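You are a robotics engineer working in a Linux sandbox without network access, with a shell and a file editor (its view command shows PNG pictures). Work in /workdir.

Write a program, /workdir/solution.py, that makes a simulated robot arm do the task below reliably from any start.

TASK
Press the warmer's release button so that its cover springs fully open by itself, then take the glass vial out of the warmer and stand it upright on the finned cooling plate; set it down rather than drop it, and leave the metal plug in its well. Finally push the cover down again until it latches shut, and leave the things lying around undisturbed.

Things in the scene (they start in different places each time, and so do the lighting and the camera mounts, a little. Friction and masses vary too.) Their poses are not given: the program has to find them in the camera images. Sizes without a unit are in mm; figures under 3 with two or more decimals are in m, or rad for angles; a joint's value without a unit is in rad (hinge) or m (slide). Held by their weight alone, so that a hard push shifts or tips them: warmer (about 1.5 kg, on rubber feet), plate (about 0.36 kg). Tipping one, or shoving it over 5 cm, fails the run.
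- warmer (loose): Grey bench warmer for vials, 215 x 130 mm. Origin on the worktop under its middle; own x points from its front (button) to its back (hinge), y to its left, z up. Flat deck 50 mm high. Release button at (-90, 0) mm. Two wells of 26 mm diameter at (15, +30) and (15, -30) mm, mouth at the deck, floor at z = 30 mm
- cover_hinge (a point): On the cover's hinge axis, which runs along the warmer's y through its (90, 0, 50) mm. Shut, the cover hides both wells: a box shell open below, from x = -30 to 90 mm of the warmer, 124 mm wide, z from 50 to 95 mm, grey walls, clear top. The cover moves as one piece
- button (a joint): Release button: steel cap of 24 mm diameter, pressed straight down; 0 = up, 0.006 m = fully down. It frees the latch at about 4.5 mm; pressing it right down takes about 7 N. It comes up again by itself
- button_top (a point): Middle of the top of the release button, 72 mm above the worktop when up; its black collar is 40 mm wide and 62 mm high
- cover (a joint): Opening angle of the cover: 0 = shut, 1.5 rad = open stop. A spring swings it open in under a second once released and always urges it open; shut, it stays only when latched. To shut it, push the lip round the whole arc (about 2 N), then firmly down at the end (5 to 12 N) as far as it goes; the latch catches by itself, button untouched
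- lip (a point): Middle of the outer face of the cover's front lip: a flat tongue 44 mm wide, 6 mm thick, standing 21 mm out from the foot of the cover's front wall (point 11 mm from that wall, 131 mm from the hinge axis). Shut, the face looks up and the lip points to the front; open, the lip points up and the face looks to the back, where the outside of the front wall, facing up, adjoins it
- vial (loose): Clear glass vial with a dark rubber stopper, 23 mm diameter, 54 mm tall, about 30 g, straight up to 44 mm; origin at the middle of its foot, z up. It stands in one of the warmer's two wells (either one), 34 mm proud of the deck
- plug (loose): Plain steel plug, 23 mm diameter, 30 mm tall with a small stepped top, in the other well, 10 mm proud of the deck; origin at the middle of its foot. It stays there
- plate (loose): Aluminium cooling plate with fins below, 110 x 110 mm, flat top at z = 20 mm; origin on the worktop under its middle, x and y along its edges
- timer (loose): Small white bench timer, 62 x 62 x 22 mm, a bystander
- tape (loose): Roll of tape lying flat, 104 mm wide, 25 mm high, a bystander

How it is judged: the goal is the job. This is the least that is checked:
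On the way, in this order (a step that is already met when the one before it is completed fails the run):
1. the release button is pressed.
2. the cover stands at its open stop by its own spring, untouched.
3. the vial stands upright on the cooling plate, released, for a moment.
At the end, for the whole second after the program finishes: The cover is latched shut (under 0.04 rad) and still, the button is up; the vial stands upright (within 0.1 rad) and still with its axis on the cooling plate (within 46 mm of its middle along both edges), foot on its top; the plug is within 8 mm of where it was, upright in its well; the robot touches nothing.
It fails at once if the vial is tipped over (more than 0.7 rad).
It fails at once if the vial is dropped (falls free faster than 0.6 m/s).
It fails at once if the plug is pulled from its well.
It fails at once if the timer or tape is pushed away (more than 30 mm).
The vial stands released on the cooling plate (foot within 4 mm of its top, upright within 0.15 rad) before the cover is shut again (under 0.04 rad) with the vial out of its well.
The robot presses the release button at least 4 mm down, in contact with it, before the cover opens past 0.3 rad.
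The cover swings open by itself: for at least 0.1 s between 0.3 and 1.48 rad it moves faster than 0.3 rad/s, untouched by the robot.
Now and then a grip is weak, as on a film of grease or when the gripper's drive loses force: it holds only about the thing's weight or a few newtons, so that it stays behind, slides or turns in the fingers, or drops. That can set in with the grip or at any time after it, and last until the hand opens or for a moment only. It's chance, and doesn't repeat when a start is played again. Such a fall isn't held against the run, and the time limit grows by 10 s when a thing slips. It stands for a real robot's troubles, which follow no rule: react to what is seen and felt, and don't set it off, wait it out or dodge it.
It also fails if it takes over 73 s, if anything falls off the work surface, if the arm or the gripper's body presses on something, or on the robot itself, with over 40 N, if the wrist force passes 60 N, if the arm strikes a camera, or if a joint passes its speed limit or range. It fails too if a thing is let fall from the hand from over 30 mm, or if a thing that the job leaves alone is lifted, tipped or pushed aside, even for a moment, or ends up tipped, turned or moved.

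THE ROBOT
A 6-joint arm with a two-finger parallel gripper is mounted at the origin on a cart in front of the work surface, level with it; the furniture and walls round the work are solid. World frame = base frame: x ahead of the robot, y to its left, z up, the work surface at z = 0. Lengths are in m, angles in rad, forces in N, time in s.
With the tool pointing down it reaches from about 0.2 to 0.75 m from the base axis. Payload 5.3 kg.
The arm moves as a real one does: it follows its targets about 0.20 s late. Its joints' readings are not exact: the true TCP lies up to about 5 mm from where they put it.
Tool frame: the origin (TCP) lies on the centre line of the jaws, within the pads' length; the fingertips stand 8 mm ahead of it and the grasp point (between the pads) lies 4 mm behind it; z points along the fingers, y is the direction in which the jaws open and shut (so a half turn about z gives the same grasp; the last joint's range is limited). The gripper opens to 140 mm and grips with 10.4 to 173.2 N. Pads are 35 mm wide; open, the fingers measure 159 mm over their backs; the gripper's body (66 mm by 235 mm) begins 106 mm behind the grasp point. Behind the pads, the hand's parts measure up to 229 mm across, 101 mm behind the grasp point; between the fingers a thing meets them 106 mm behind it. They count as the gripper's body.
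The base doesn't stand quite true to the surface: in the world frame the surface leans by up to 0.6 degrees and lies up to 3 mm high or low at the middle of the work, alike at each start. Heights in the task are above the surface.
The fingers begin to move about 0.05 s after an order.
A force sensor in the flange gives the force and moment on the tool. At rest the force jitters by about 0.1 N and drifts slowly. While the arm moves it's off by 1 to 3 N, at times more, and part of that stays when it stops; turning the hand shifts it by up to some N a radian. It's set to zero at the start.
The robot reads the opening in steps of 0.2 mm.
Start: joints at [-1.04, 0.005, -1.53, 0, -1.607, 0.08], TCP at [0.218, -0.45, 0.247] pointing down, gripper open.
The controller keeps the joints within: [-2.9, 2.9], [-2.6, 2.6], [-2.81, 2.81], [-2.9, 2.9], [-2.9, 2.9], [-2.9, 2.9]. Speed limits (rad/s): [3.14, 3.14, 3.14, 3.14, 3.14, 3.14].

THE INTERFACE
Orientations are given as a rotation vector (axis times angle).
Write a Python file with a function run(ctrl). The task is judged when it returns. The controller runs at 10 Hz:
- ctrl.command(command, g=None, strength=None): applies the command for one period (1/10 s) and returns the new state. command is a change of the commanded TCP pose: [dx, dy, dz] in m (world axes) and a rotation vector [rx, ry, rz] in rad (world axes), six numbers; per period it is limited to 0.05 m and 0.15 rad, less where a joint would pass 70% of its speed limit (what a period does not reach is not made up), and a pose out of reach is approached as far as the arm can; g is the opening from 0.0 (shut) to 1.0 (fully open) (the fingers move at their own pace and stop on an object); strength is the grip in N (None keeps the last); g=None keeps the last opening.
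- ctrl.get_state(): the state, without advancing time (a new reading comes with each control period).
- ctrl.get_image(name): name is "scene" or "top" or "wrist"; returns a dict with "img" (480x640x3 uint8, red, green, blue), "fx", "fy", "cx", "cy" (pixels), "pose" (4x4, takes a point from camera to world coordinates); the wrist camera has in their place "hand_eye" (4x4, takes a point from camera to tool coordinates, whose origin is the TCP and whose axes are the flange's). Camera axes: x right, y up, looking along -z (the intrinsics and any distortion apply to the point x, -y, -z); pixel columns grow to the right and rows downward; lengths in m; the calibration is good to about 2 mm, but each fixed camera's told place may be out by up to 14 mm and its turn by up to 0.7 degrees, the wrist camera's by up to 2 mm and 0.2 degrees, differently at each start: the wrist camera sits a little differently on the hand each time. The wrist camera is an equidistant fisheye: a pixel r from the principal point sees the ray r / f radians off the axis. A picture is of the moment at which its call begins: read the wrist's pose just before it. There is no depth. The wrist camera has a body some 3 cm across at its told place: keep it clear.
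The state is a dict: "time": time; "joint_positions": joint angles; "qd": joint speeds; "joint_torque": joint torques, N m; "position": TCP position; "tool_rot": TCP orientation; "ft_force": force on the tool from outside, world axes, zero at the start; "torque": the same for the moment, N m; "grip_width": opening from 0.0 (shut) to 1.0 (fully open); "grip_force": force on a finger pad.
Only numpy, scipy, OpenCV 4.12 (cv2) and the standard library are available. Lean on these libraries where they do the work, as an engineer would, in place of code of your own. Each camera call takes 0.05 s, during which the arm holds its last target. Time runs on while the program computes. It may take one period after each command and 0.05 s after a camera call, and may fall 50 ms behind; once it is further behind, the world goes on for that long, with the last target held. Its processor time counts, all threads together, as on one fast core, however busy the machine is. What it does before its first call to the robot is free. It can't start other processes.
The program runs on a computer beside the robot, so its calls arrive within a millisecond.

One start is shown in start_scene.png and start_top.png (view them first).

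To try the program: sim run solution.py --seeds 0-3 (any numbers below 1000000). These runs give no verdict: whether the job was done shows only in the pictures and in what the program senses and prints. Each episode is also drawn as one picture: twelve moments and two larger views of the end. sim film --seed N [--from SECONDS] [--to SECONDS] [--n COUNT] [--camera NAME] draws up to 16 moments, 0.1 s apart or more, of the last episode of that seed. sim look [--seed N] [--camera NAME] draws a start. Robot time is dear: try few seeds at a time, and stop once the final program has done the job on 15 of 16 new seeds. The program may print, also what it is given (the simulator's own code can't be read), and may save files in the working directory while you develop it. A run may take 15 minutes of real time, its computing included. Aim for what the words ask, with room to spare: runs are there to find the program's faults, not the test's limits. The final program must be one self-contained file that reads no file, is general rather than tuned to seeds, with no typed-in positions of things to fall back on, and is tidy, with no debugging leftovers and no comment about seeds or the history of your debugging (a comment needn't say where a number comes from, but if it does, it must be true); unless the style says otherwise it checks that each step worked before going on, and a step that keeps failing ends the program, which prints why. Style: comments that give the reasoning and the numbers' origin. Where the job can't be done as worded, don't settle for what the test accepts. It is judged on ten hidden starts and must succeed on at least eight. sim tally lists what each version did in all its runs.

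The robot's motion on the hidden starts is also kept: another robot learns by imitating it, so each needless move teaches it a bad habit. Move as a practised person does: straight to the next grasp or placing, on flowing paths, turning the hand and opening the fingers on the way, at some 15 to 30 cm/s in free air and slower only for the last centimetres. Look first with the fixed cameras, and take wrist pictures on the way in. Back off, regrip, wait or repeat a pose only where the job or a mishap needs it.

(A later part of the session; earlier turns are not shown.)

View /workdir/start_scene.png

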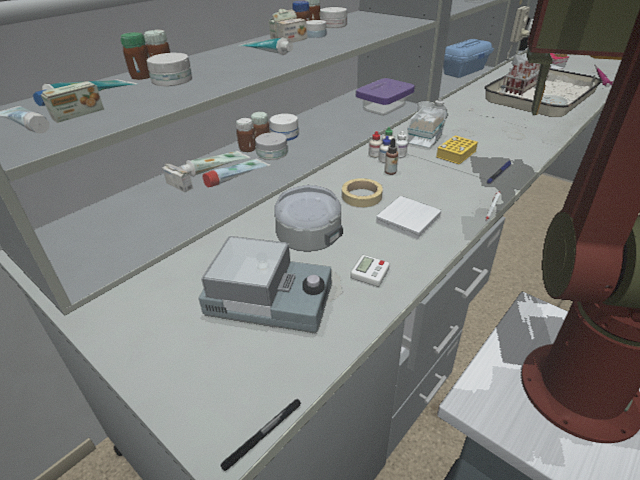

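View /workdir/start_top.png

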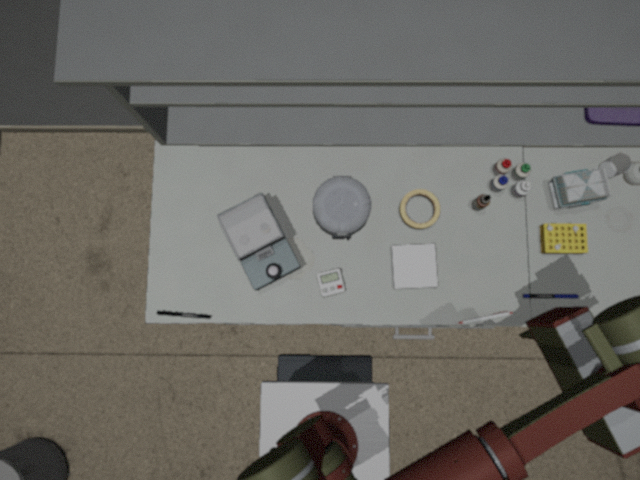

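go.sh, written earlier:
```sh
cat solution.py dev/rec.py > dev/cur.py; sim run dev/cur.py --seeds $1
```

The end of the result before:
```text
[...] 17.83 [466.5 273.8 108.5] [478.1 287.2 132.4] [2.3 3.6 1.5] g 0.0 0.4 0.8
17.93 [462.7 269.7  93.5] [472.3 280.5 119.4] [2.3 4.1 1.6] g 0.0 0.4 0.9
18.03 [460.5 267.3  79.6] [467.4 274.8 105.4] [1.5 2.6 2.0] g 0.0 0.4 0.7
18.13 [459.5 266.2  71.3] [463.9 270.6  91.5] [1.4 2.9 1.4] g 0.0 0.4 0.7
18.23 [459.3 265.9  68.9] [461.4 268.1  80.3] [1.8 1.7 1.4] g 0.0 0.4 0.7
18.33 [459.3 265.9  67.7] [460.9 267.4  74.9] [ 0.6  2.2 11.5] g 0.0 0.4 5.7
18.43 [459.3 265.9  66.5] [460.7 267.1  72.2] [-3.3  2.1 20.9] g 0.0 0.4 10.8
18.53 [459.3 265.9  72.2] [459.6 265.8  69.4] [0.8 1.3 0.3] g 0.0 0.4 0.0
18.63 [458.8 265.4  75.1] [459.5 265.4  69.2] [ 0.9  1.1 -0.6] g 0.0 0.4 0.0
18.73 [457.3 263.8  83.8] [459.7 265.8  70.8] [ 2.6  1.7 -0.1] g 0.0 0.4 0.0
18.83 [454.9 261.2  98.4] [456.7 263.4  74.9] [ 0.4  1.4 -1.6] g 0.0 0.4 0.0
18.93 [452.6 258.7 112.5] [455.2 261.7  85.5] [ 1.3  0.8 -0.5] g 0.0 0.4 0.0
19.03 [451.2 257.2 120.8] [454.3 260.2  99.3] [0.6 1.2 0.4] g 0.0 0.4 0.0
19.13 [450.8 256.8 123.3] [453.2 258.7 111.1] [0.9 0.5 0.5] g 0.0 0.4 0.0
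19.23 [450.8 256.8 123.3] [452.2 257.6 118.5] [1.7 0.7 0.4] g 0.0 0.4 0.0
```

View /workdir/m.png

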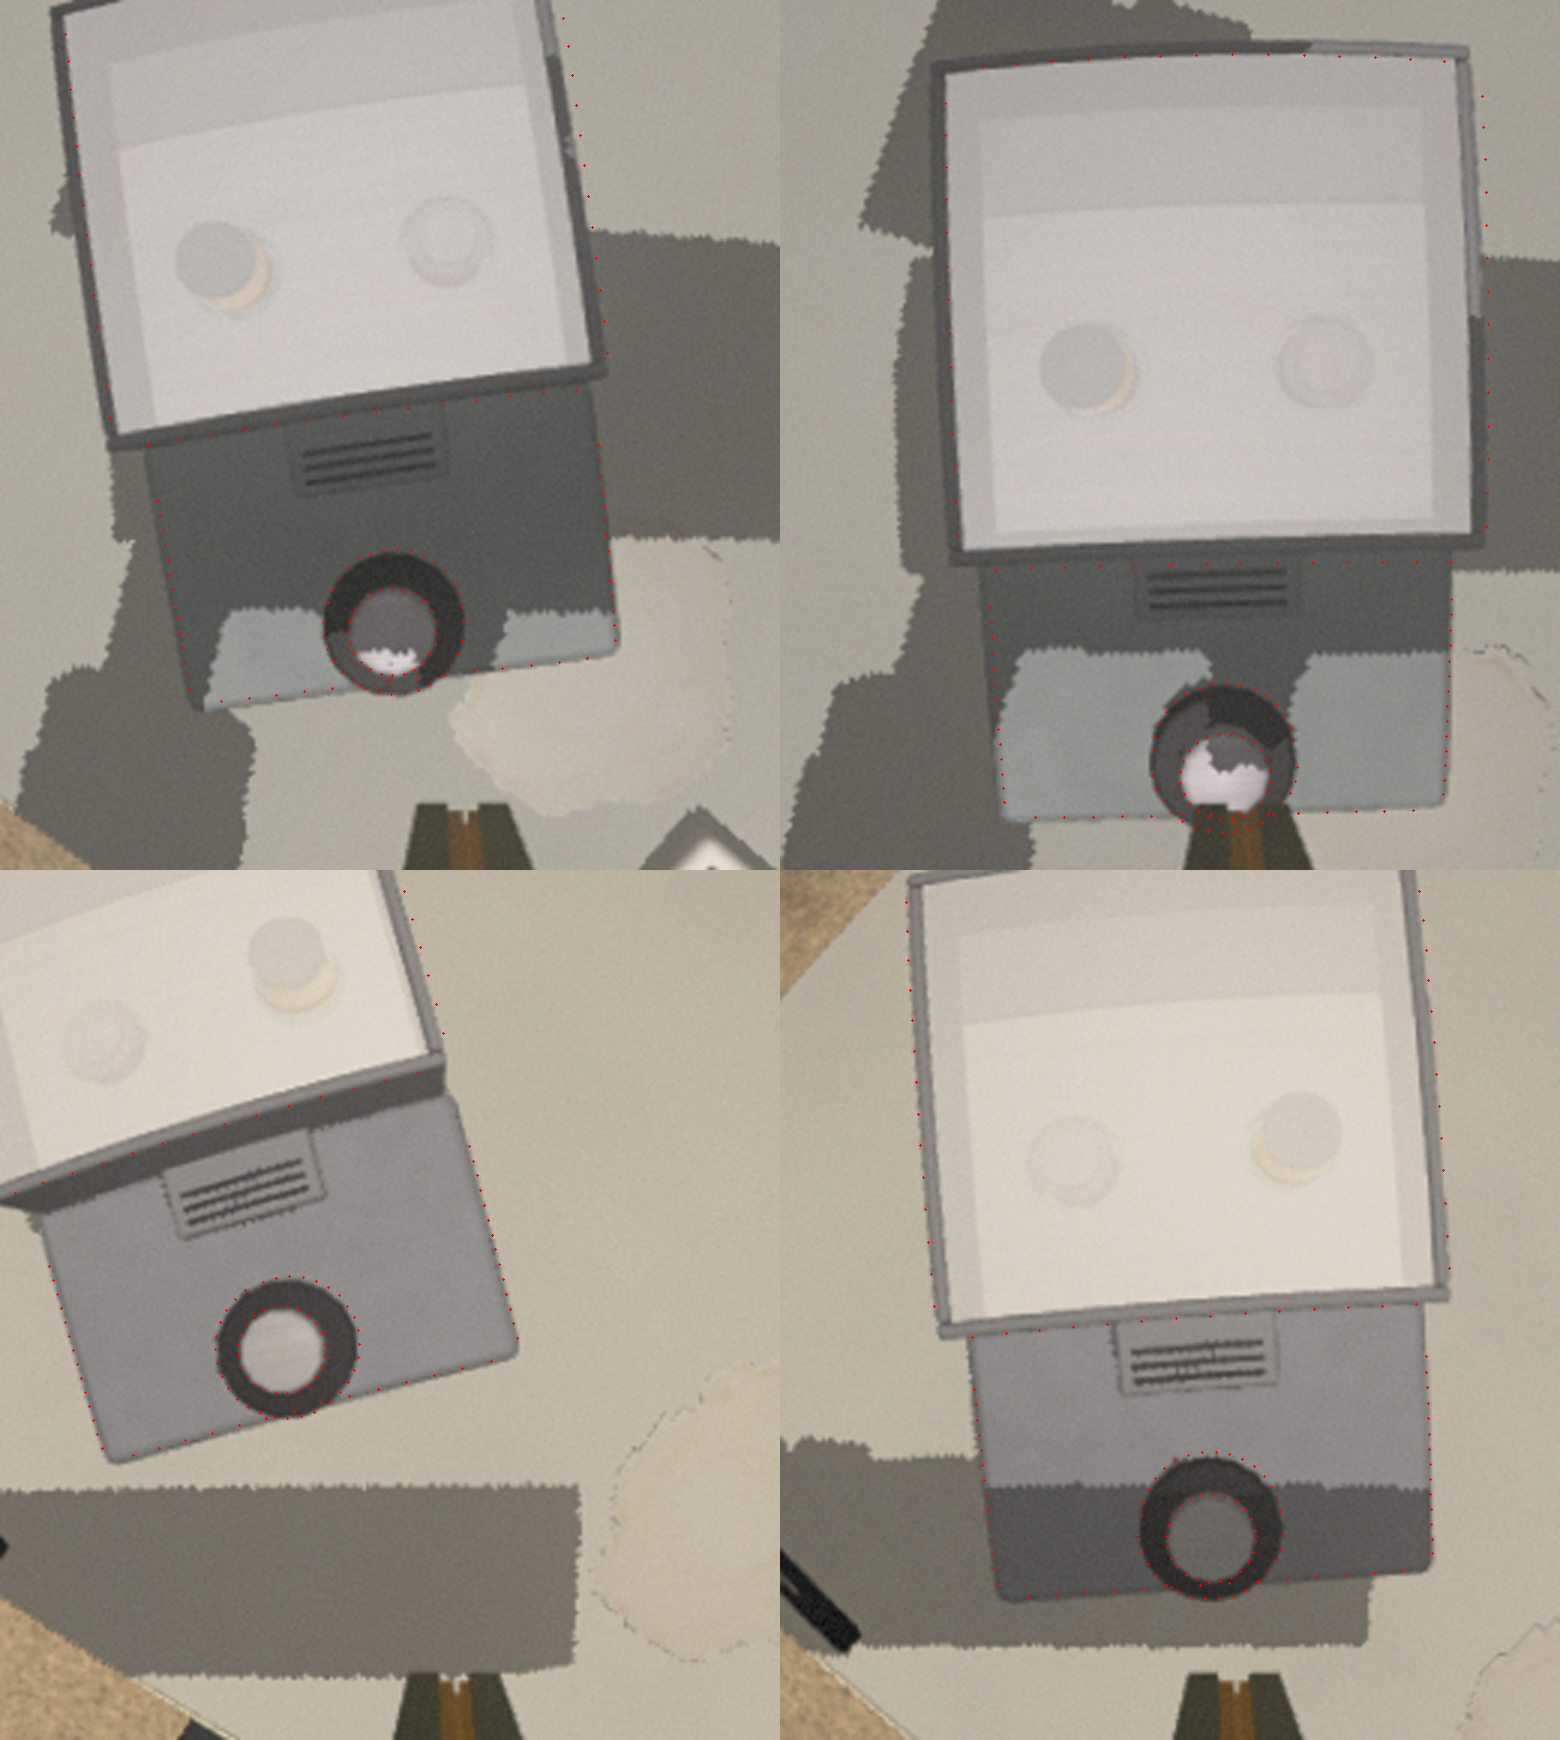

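```bash
cd /workdir; cat > dev/ed.py <<'E'
t=open('/workdir/solution.py').read()
def sub(a,b):
    global t
    assert t.count(a)==1,a
    t=t.replace(a,b)
def between(a,b,new):
    global t
    i=t.index(a);j=t.index(b,i);t=t[:i]+new+t[j:]
def save(): open('/workdir/solution.py','w').write(t)
E
PYTHONPATH=dev python3 - <<'E'
from ed import *
sub('''    """The rim of the cover's top; once that is turned away from a camera above, the front wall
    and the lower rims of the side walls."""''','''    """The cover's milky pane, inside a rim measured as 4 mm wide; once that is turned away from a
    camera above, the front wall and the lower rims of the side walls."""''')
sub("((0, 62), (120, 62), (120, -62), (0, -62))","((4, 58), (116, 58), (116, -58), (4, -58))")
sub("PLATE_TOP, PLATE_HALF = 0.020, 0.055","PLATE_TOP, PLATE_HALF = 0.020, 0.054             # the flat of its top, as measured in pictures")
between("def ring_scores(","def pose_from_button",'''def collars(view, middle, half, step, count):
    """Likely places of the button: a ring darker than both the cap inside and the deck outside."""
    picture, grid = view.plan(middle, 0.066, half, step)      # between collar and cap height
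    grey = picture.mean(-1)
    n = int(0.026 / step)
    r = np.hypot(*np.mgrid[-n:n + 1, -n:n + 1]) * step / MM
    cap, ring, deck = (cv2.filter2D(grey, -1, zone.astype(np.float32) / zone.sum())
                       for zone in (r < 10.5, (r > 12.5) & (r < 19.5), (r > 21) & (r < 26)))
    return peaks(np.minimum(cap, deck) - ring, grid, count)


def stopper_scores(view, tops, axes=np.eye(3)):
    """How well the top of the stopper fits at each of tops, its face along the first two axes:
    the step in log red across its rim, which is a rise whether the background is metal, bench or
    the vial's amber liquid. Each direction's step is capped so a shadow's edge can't outvote."""
    rim = circle((0, 0, 0), STOPPER_RADIUS, count=20)[:, 0] @ axes.T
    core, inside, outside, beyond = (np.log(view.sample(view.project(tops[:, None] + k * rim))[..., 0] + 10)
                                     for k in (0.35, 0.85, 1.15, 1.45))
    return np.clip((outside + beyond) / 2 - np.maximum(core, inside), -0.2, 0.5).mean(1)


def stopper_near(view, top, radius):
    """The best place for the top of an upright vial's stopper, and its score."""
    steps = np.arange(-radius, radius + 1e-6, 0.5 * MM if radius < 0.008 else 1.5 * MM)
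    tops = top + np.stack(np.broadcast_arrays(steps[:, None], steps[None], 0.0), -1).reshape(-1, 3)
    scores = stopper_scores(view, tops)
    return tops[scores.argmax()], scores.max()


''')
between("    def find_vial_in_well","    # ---- the steps",'''    def find_vial_in_well(self, view):
        """The stopper is a dark disc over one of the wells; the plug is bright and lower."""
        found = [stopper_near(view, self.at(*well, WELL_FLOOR + VIAL_HEIGHT / MM), 0.004) for well in WELLS]
        print("  wells", [(round(float(s), 2), to_local(self.warmer, p)) for p, s in found])
        top, score = max(found, key=lambda f: f[1])
        return top - [0, 0, VIAL_HEIGHT] if score > 0.15 else None

    def foot_below_tips(self, view):
        """How far the held vial's foot is below the fingertips, from where its stopper shows."""
        below = np.arange(0.018, 0.054, 0.5 * MM)
        tops = view.from_tool([(0, 0, (TIP_AHEAD + b - VIAL_HEIGHT) / MM) for b in below])
        scores = stopper_scores(view, tops, view.tool[:3, :3])
        print("  held %.1f" % self.arm.state["time"], "%.4f %.2f %.4f" % (below[scores.argmax()], scores.max(), self.arm.opening))
        return below[scores.argmax()]

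''')
between("        expected = self.at(*BUTTON)[2]","        arm.move(lambda: [hand(self.at(-90, 0, 90)",'''        expected = self.at(*BUTTON)[2] - 0.006
        if not arm.feel_down(10, expected - 0.008):
            raise Failure("no button felt")
        print("bottom", arm.tip[2], expected, to_local(self.warmer, arm.tip))
        self.warmer[2] += arm.tip[2] + 0.0004 - expected
        arm.ease()
''')
sub("for z in (170, 105, 77)]","for z in (170, 105, 78)]")
sub('''        arm.step(arm.target)
        arm.step(arm.target)
''','''        arm.settle()
''')
sub('''    def set_jaws(''','''    def settle(self):
        """Let the arm, which trails its target, arrive."""
        for _ in range(6):
            before = self.tip
            self.step(self.target)
            if np.linalg.norm(self.tip - before) < 2 * MM:
                return

    def set_jaws(''')
sub("        arm.look()\n","        self.foot_below_tips(arm.look())\n")
sub("watch=self.track_plate)\n        expected = self.plate[2] + 0.045","watch=carry_watch)\n        expected = self.warmer[2] + 0.045")
sub("spot = to_world(self.plate, (0, 0, 20 + 25))","spot = np.r_[self.plate[:2], self.warmer[2] + 0.045]")
sub("spot + [0, 0, 0.005]","spot + [0, 0, 0.009]")
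sub("        start = self.vial\n","        start = self.vial\n\n        def carry_watch(view):\n            self.foot_below_tips(view)\n")
sub("feel_down(2.5, expected - 0.006), arm.tip[2], expected,","feel_down(3.5, expected - 0.008), arm.tip[2], expected, self.plate[2],")
sub("np.linspace(OPEN_ANGLE - 0.05, 0.04, 14)], speed=0.16, end_speed=CREEP)","np.linspace(OPEN_ANGLE - 0.05, 0.11, 14)], speed=0.18, end_speed=0.025)\n        arm.move(lambda: [on_lip(0.0, 1.0)], speed=0.025, end_speed=CREEP)")
sub("arm.feel_down(13, self.at(0, 0, 50)[2])","arm.feel_down(14, self.at(0, 0, 48)[2], free)")
sub("        arm.move(route, end_speed=0.06, watch=watch)\n","        arm.move(route, end_speed=0.06, watch=watch)\n        free = np.median(arm.lifts[-8:])\n")
between("    def feel_down(","    def settle",'''    def feel_down(self, force, lowest, free=None):
        """Creep down until the upward force is force above its free-air value; False if the
        fingertips reach the height lowest first. The sensor's offset wanders, so the free-air
        value is taken from the last second unless it is given."""
        self.speed = 0.0
        free = np.median(self.lifts[-10:]) if free is None else free
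        while self.tip[2] > lowest:
            self.sink(CREEP * PERIOD)
            if self.lifts[-1] - free > force:
                return True
        return False

    def ease(self):
        """The arm trails its target and would go on pressing: bring the target back to it."""
        self.sink(min(self.target[2] - self.tip[2], 0.0))

''')
sub("0.28, 0.012, 0.6 ","0.28, 0.012, 0.5 ")
sub("            self.track_warmer(view, shut=False)\n            self.find_vial_in_well(view)","            self.find_vial_in_well(view)")
save()
E
sh dev/go.sh 14,20-24
```

```text
seed 14: ran (22.55 s, 0.3 s of it while the program computed)
  peaks (forces smoothed over 0.04 s; joint_speed as a share of its limit): {'wrist_N': 23.2, 'joint_speed': 0.2}
  printed:
    top [0.5008 0.2285 0.     0.7992] [ 0.4475 -0.2625  0.      1.2435]
      square 0.6720401
      plate 0.7 [ 0.4441 -0.2764  0.0033  1.2361] 0.91
      plate 1.7 [ 0.4441 -0.2753  0.001   1.239 ] 0.95
      plate 2.0 [ 0.4439 -0.2753  0.0011  1.2439] 0.95
      plate 2.4 [ 0.4437 -0.2752  0.0015  1.2466] 1.00
    mount [-0.2664  0.5905] 0.825
      warmer 3.5 [0.5032 0.2118 0.0018 0.782 ] 0.68
      warmer 3.8 [ 0.503   0.2138 -0.0002  0.7832] 0.74
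      warmer 4.2 [ 0.5027  0.2138 -0.0018  0.7849] 0.77
    bottom 0.0654774433687087 0.06416268448929185 [-90.0875  -0.3299  67.3148]
    angle 1.4500000000000002
      warmer 6.6 [ 0.5021  0.2134 -0.0016  0.7868] 0.68
      wells [(0.46, array([15.7061, 29.2919, 84.    ])), (0.02, array([ 13.2356, -27.5227,  84.    ]))]
    angle 1.475
      wells [(0.46, array([16.0602, 29.645 , 84.    ])), (0.02, array([ 13.5877, -28.5838,  84.    ]))]
    angle 1.5
      wells [(0.46, array([15.7071, 29.999 , 84.    ])), (0.02, array([ 16.4171, -27.8806,  84.    ]))]
    angle 1.5
      wells [(0.43, array([15.3531, 29.646 , 84.    ])), (0.11, array([ 10.4053, -28.933 ,  84.    ]))]
    angle 0.05
      wells [(0.49, array([16.4132, 29.2909, 84.    ])), (-0.01, array([ 17.1164, -33.5385,  84.    ]))]
    at vial [ 0.0003 -0.0002  0.0266] [1.0267 0.5764 0.0076]
    grip 0.022374055595153246 24.996859431266785 [0.7672 0.6166 2.4185]
      held 8.6 0.0275 0.43 0.0224
      held 8.8 0.0270 0.43 0.0224
      held 9.2 0.0275 0.37 0.0224
      held 9.5 0.0275 0.37 0.0224
      held 9.8 0.0315 0.32 0.0224
      held 10.2 0.0270 0.41 0.0224
      held 10.6 0.0275 0.41 0.0224
      held 10.9 0.0285 0.43 0.0224
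      held 11.2 0.0280 0.42 0.0224
      held 11.6 0.0275 0.43 0.0224
      held 11.9 0.0285 0.42 0.0224
      held 12.3 0.0270 0.43 0.0224
    down True 0.04615204875343333 0.04339059011194465 0.0014561830644364768 0.022374055595153246
    angle 1.5
      warmer 16.6 [ 0.5006  0.2142 -0.0028  0.8045] 0.57
    angle 0.15000000000000002
      warmer 16.9 [ 0.5023  0.2126 -0.0011  0.7869] 0.86
    latch True [-45.9448  -0.7016  54.011 ] [-4.8428 -2.877  18.6229]
    angle 0.0
    /workdir/data/run_2191629.pk
seed 20: ran (22.17 s, 0.17 s of it while the program computed)
  peaks (forces smoothed over 0.04 s; joint_speed as a share of its limit): {'wrist_N': 24.63, 'joint_speed': 0.21}
  printed:
    top [0.4797 0.2184 0.     0.6492] [ 0.41   -0.35    0.      0.3927]
      square 0.96050376
      plate 0.5 [ 0.4101 -0.3325  0.0065  0.3729] 1.00
      plate 1.6 [ 0.4109 -0.3304  0.0041  0.3753] 1.00
      plate 1.9 [ 0.4109 -0.3301  0.0035  0.3764] 1.00
    mount [0.2419 0.2808] 0.85
      warmer 3.3 [0.485  0.2255 0.0053 0.6296] 0.65
      warmer 3.7 [ 0.4838  0.2286 -0.0004  0.6352] 0.71
      warmer 4.0 [0.4831 0.2281 0.0002 0.6346] 0.69
    bottom 0.06574697919971566 0.06622644531557925 [-90.0662  -0.2575  65.5205]
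    angle 1.4500000000000002
      warmer 6.5 [ 0.483   0.2282 -0.0012  0.6342] 0.80
      wells [(0.5, array([15.699 , 30.1065, 84.    ])), (0.05, array([ 16.5646, -26.1853,  84.    ]))]
    angle 1.5
      wells [(0.49, array([16.1018, 29.8102, 84.    ])), (0.0, array([ 20.1896, -28.8518,  84.    ]))]
    angle 1.5
      wells [(0.48, array([16.1018, 29.8102, 84.    ])), (-0.0, array([ 20.2961, -29.5508,  84.    ]))]
    angle 1.5
      wells [(0.46, array([15.699 , 30.1065, 84.    ])), (-0.01, array([  9.4077, -30.852 ,  84.    ]))]
    angle 0.0
      wells [(0.39, array([16.2083, 29.1112, 84.    ])), (-0.01, array([ 14.0279, -33.0092,  84.    ]))]
    at vial [ 0.0003 -0.0001  0.0266] [-4.0877 -7.8816  0.3341]
    grip 0.022374055595153246 25.000208616256714 [-4.4292 -8.1226  2.0754]
      held 8.4 0.0285 0.32 0.0224
      held 8.7 0.0285 0.33 0.0224
      held 9.0 0.0320 0.29 0.0224
      held 9.4 0.0285 0.26 0.0224
      held 9.7 0.0300 0.22 0.0224
      held 10.1 0.0280 0.42 0.0224
      held 10.4 0.0290 0.45 0.0224
      held 10.8 0.0290 0.44 0.0224
      held 11.1 0.0285 0.45 0.0224
      held 11.5 0.0275 0.45 0.0224
      held 11.8 0.0285 0.47 0.0224
      held 12.2 0.0280 0.47 0.0224
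    down True 0.046936874583962354 0.04383735950962128 0.003546973504229722 0.022374055595153246
    angle 1.5
      warmer 17.0 [0.483  0.2274 0.0001 0.6355] 0.72
    angle 1.5
      warmer 17.4 [0.4831 0.2273 0.     0.6362] 0.90
    latch True [-45.0908  -0.8467  64.3879] [-10.0245  -1.7286  24.2369]
    angle 0.0
    /workdir/data/run_2191633.pk
seed 21: ran (23.36 s, 0.41 s of it while the program computed)
  peaks (forces smoothed over 0.04 s; joint_speed as a share of its limit): {'wrist_N': 23.63, 'joint_speed': 0.23}
  printed:
    top [0.5155 0.2643 0.     0.4392] [ 0.4325 -0.195   0.      1.2435]
      square 0.42406842
      square 0.9386164
      plate 1.0 [ 0.4183 -0.2042  0.0015  1.2327] 0.96
      plate 2.1 [ 0.4185 -0.204   0.0016  1.2347] 1.00
      plate 2.4 [ 0.4186 -0.2036  0.0032  1.2373] 1.00
    mount [0.8462 0.4697] 0.85
      warmer 3.5 [ 0.5023  0.2494 -0.0024  0.4405] 0.67
      warmer 3.8 [ 0.5017  0.2498 -0.0021  0.4404] 0.72
      warmer 4.2 [ 0.5011  0.2496 -0.0006  0.4401] 0.69
    bottom 0.06538927191854575 0.0654225701653778 [-89.9778  -0.1364  65.9667]
    angle 1.475
      warmer 6.6 [ 0.501   0.2495 -0.0008  0.4375] 0.75
      wells [(0.44, array([14.7882, 29.5471, 84.    ])), (0.01, array([ 11.8005, -27.3994,  84.    ]))]
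    angle 1.475
      wells [(0.44, array([14.3353, 29.7589, 84.    ])), (0.02, array([ 11.5886, -27.8523,  84.    ]))]
    angle 1.5
      wells [(0.44, array([15.2118, 30.4529, 84.    ])), (0.03, array([ 12.6478, -25.5878,  84.    ]))]
    angle 1.5
      wells [(0.28, array([15.2411, 29.3353, 84.    ])), (0.02, array([ 13.5244, -24.8939,  84.    ]))]
    angle 0.0
      wells [(0.5, array([16.7824, 30.2703, 84.    ])), (-0.02, array([ 17.1477, -26.5886,  84.    ]))]
    at vial [0.0002 0.     0.0266] [-1.7458  0.5957  0.1324]
    grip 0.022374055595153246 24.9991974234581 [-1.9636  0.6368  1.7357]
      held 8.6 0.0295 0.42 0.0224
      held 8.8 0.0295 0.42 0.0228
      held 9.2 0.0535 0.10 0.0184
      held 9.5 0.0425 -0.03 0.0004
      held 9.9 0.0450 -0.03 0.0004
      held 10.2 0.0485 -0.07 0.0004
      held 10.6 0.0430 -0.05 0.0004
      held 10.9 0.0425 -0.08 0.0004
      held 11.3 0.0535 -0.08 0.0004
      held 11.6 0.0445 -0.06 0.0004
      held 12.0 0.0420 -0.04 0.0004
    down False 0.03559826956887081 0.044232621453112214 0.003233675545427805 0.00044305060584461873
    angle 1.5
      warmer 17.6 [ 0.5002  0.2481 -0.0003  0.4391] 0.75
    latch True [-45.829   -0.3996  53.6767] [-3.9114 -1.7951 15.3649]
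    angle 0.025
    /workdir/data/run_2191784.pk
seed 22: ran (21.93 s, 0.18 s of it while the program computed)
  peaks (forces smoothed over 0.04 s; joint_speed as a share of its limit): {'wrist_N': 24.4, 'joint_speed': 0.2}
  printed:
    top [0.4843 0.1866 0.     0.7092] [ 0.4225 -0.31    0.      1.4399]
      square 0.96132076
      plate 0.5 [ 0.4229 -0.3057  0.0028  1.4718] 1.00
      plate 1.6 [ 0.4238 -0.3045  0.0011  1.4744] 0.98
      plate 1.9 [ 0.424  -0.3043  0.0009  1.477 ] 0.98
    mount [0.1845 0.5973] 0.825
      warmer 3.0 [ 0.4861  0.1889 -0.0019  0.6937] 0.68
      warmer 3.3 [ 0.4857  0.1894 -0.0025  0.6901] 0.69
      warmer 3.7 [ 0.4866  0.1898 -0.0018  0.6938] 0.75
      warmer 4.0 [ 0.4858  0.1892 -0.0015  0.6937] 0.63
    bottom 0.06572251980762671 0.06446574669826616 [-89.9468  -0.3183  67.2568]
    angle 1.4500000000000002
      warmer 6.3 [ 0.4856  0.1891 -0.002   0.6934] 0.75
      wells [(0.39, array([14.6804, 29.6154, 84.    ])), (0.02, array([ 10.5207, -31.4786,  84.    ]))]
    angle 1.475
      wells [(0.4, array([15.8341, 28.6568, 84.    ])), (0.01, array([ 10.5207, -31.4786,  84.    ]))]
    angle 1.5
      wells [(0.43, array([16.0887, 29.7454, 84.    ])), (-0.0, array([ 13.9817, -34.3547,  84.    ]))]
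    angle 1.5
      wells [(0.27, array([14.6804, 29.6154, 84.    ])), (-0.02, array([  9.3671, -30.5199,  84.    ]))]
    angle 1.5
      wells [(0.5, array([15.7691, 29.3609, 84.    ])), (-0.06, array([ 16.6032, -31.9824,  84.    ]))]
    at vial [ 0.0003 -0.0001  0.0266] [ 2.7491 -0.1194  0.5427]
    grip 0.022374055595153246 24.996430277824402 [ 2.4593 -0.3597  2.1409]
      held 8.2 0.0290 0.45 0.0224
      held 8.5 0.0305 0.45 0.0224
      held 8.8 0.0290 0.44 0.0224
      held 9.2 0.0290 0.44 0.0224
      held 9.5 0.0290 0.34 0.0224
      held 9.9 0.0290 0.45 0.0224
      held 10.2 0.0290 0.45 0.0224
      held 10.6 0.0285 0.45 0.0224
      held 10.9 0.0295 0.45 0.0228
      held 11.3 0.0335 0.45 0.0224
      held 11.6 0.0315 0.45 0.0224
      held 12.0 0.0320 0.44 0.0224
    down True 0.04881318536972681 0.042995886758322915 0.0009208263487417431 0.022374055595153246
    angle 1.5
      warmer 16.1 [ 0.4854  0.1881 -0.002   0.6938] 0.65
    angle 1.5
      warmer 16.4 [ 0.4857  0.1879 -0.0015  0.6947] 0.88
    latch True [-45.8419  -0.889   55.0217] [-3.4055 -3.1438 15.9926]
    angle 0.0
    /workdir/data/run_2191951.pk
seed 23: ran (22.56 s, 0.11 s of it while the program computed)
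  peaks (forces smoothed over 0.04 s; joint_speed as a share of its limit): {'wrist_N': 26.21, 'joint_speed': 0.23}
  printed:
    top [0.5035 0.2463 0.     0.4392] [ 0.43   -0.2975  0.      0.    ]
      square 0.95805466
      plate 0.5 [ 0.429  -0.2921  0.0062  0.0426] 1.00
      plate 1.5 [ 0.4289 -0.291   0.0051  0.0446] 1.00
      plate 1.9 [ 0.4288 -0.2905  0.0057  0.0463] 1.00
    mount [-0.4591  0.6531] 0.85
      warmer 3.3 [ 0.4982  0.2548 -0.0022  0.4451] 0.66
      warmer 3.6 [ 0.4989  0.2552 -0.0002  0.4503] 0.75
      warmer 4.0 [ 0.4985  0.2554 -0.001   0.4448] 0.64
    bottom 0.0653398574203132 0.06498100950221045 [-90.0313  -0.1911  66.3588]
    angle 1.4500000000000002
      warmer 6.4 [ 0.4979  0.255  -0.0006  0.4449] 0.71
      wells [(0.05, array([11.0218, 27.4654, 84.    ])), (0.49, array([ 14.7639, -29.3335,  84.    ]))]
    angle 1.5
      wells [(0.05, array([11.237 , 27.9167, 84.    ])), (0.49, array([ 14.7639, -29.3335,  84.    ]))]
    angle 1.5
      wells [(0.05, array([16.889 , 24.6679, 84.    ])), (0.5, array([ 15.2361, -30.6665,  84.    ]))]
    angle 1.5
      wells [(0.05, array([ 9.6679, 28.111 , 84.    ])), (0.5, array([ 15.9026, -30.4304,  84.    ]))]
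    angle 0.0
      wells [(0.05, array([15.535 , 25.3135, 84.    ])), (0.5, array([ 15., -30.,  84.]))]
    at vial [ 0.0003 -0.0001  0.0266] [-7.1584  4.1733  0.3211]
    grip 0.022374055595153246 25.000061094760895 [-7.7901  4.1798  1.9661]
      held 8.4 0.0285 0.49 0.0224
      held 8.6 0.0285 0.49 0.0224
      held 9.0 0.0300 0.47 0.0224
      held 9.3 0.0300 0.46 0.0224
      held 9.7 0.0300 0.40 0.0224
      held 10.0 0.0295 0.43 0.0224
      held 10.4 0.0305 0.41 0.0224
      held 10.7 0.0315 0.47 0.0224
      held 11.1 0.0310 0.47 0.0224
      held 11.4 0.0315 0.47 0.0224
      held 11.8 0.0300 0.46 0.0224
      held 12.1 0.0300 0.44 0.0224
    down True 0.047548743742688235 0.044410291093063214 0.005659605179686135 0.022374055595153246
    angle 1.5
      warmer 16.9 [ 0.4967  0.2544 -0.0001  0.4481] 0.79
    latch True [-45.8982  -0.3702  53.5313] [-4.3386 -1.8181 15.2138]
    angle 0.0
    /workdir/data/run_2192594.pk
seed 24: ran (21.96 s, 0.31 s of it while the program computed)
  peaks (forces smoothed over 0.04 s; joint_speed as a share of its limit): {'wrist_N': 24.23, 'joint_speed': 0.22}
  printed:
    top [0.4737 0.2384 0.     0.6492] [ 0.4    -0.1925  0.      1.0472]
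      square 0.44111276
      square 0.60203874
      plate 1.0 [ 0.412  -0.2121  0.001   1.015 ] 0.77
      plate 2.1 [ 0.4117 -0.2103  0.0025  1.0184] 1.00
      plate 2.4 [ 0.4116 -0.2094  0.0021  1.0213] 1.00
    mount [ 2.3663 -1.3865] 0.8
      warmer 3.5 [0.4834 0.2196 0.0036 0.6428] 0.46
      warmer 3.8 [0.4848 0.221  0.0015 0.6377] 0.59
      warmer 4.2 [ 0.4837  0.22   -0.0001  0.6332] 0.58
    bottom 0.06570297448706043 0.0659290886353472 [-89.9815  -0.1311  65.7739]
    angle 1.475
      warmer 6.6 [ 0.4845  0.2197 -0.0024  0.6275] 0.82
      wells [(-0.02, array([14.7377, 33.8963, 84.    ])), (0.33, array([ 14.4841, -29.0081,  84.    ]))]
    angle 1.5
      wells [(-0.02, array([15.8894, 24.4135, 84.    ])), (0.34, array([ 14.4841, -29.0081,  84.    ]))]
    angle 1.5
      wells [(-0.01, array([12.3492, 33.158 , 84.    ])), (0.36, array([ 14.8888, -29.3017,  84.    ]))]
    angle 1.5
      wells [(0.01, array([13.0475, 33.2692, 84.    ])), (0.36, array([ 15.1112, -30.6983,  84.    ]))]
    angle 1.5
      wells [(0.01, array([10.223 , 28.5235, 84.    ])), (0.18, array([ 16.1031, -30.1824,  84.    ]))]
    at vial [ 0.0003 -0.0001  0.0266] [ 1.8871 -2.8743  0.7957]
    grip 0.022374055595153246 25.00065565109253 [ 1.7561 -2.8772  2.6367]
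      held 8.6 0.0310 0.43 0.0224
      held 8.8 0.0295 0.42 0.0224
      held 9.2 0.0295 0.39 0.0224
      held 9.5 0.0285 0.36 0.0224
      held 9.9 0.0300 0.37 0.0224
      held 10.2 0.0305 0.43 0.0224
      held 10.6 0.0305 0.43 0.0224
      held 10.9 0.0320 0.43 0.0224
      held 11.3 0.0315 0.44 0.0224
      held 11.6 0.0300 0.43 0.0224
      held 12.0 0.0295 0.44 0.0224
    down True 0.04546099831528655 0.04261506907300833 0.0021016331330716872 0.022374055595153246
    angle 1.5
      warmer 16.0 [ 0.4847  0.2194 -0.0029  0.6252] 0.37
    angle 1.5
      warmer 16.4 [ 0.4848  0.2189 -0.002   0.6272] 0.78
    latch True [-45.7039  -0.6325  55.3408] [-4.7308 -3.0641 17.0938]
    angle 0.0
    /workdir/data/run_2192657.pk
seed 14 drawn, picture: /workdir/pics/film_10_14.png
seed 20 drawn, picture: /workdir/pics/film_10_20.png
seed 21 drawn, picture: /workdir/pics/film_10_21.png
seed 22 drawn, picture: /workdir/pics/film_10_22.png
seed 23 drawn, picture: /workdir/pics/film_10_23.png
seed 24 drawn, picture: /workdir/pics/film_10_24.png
6 run
```

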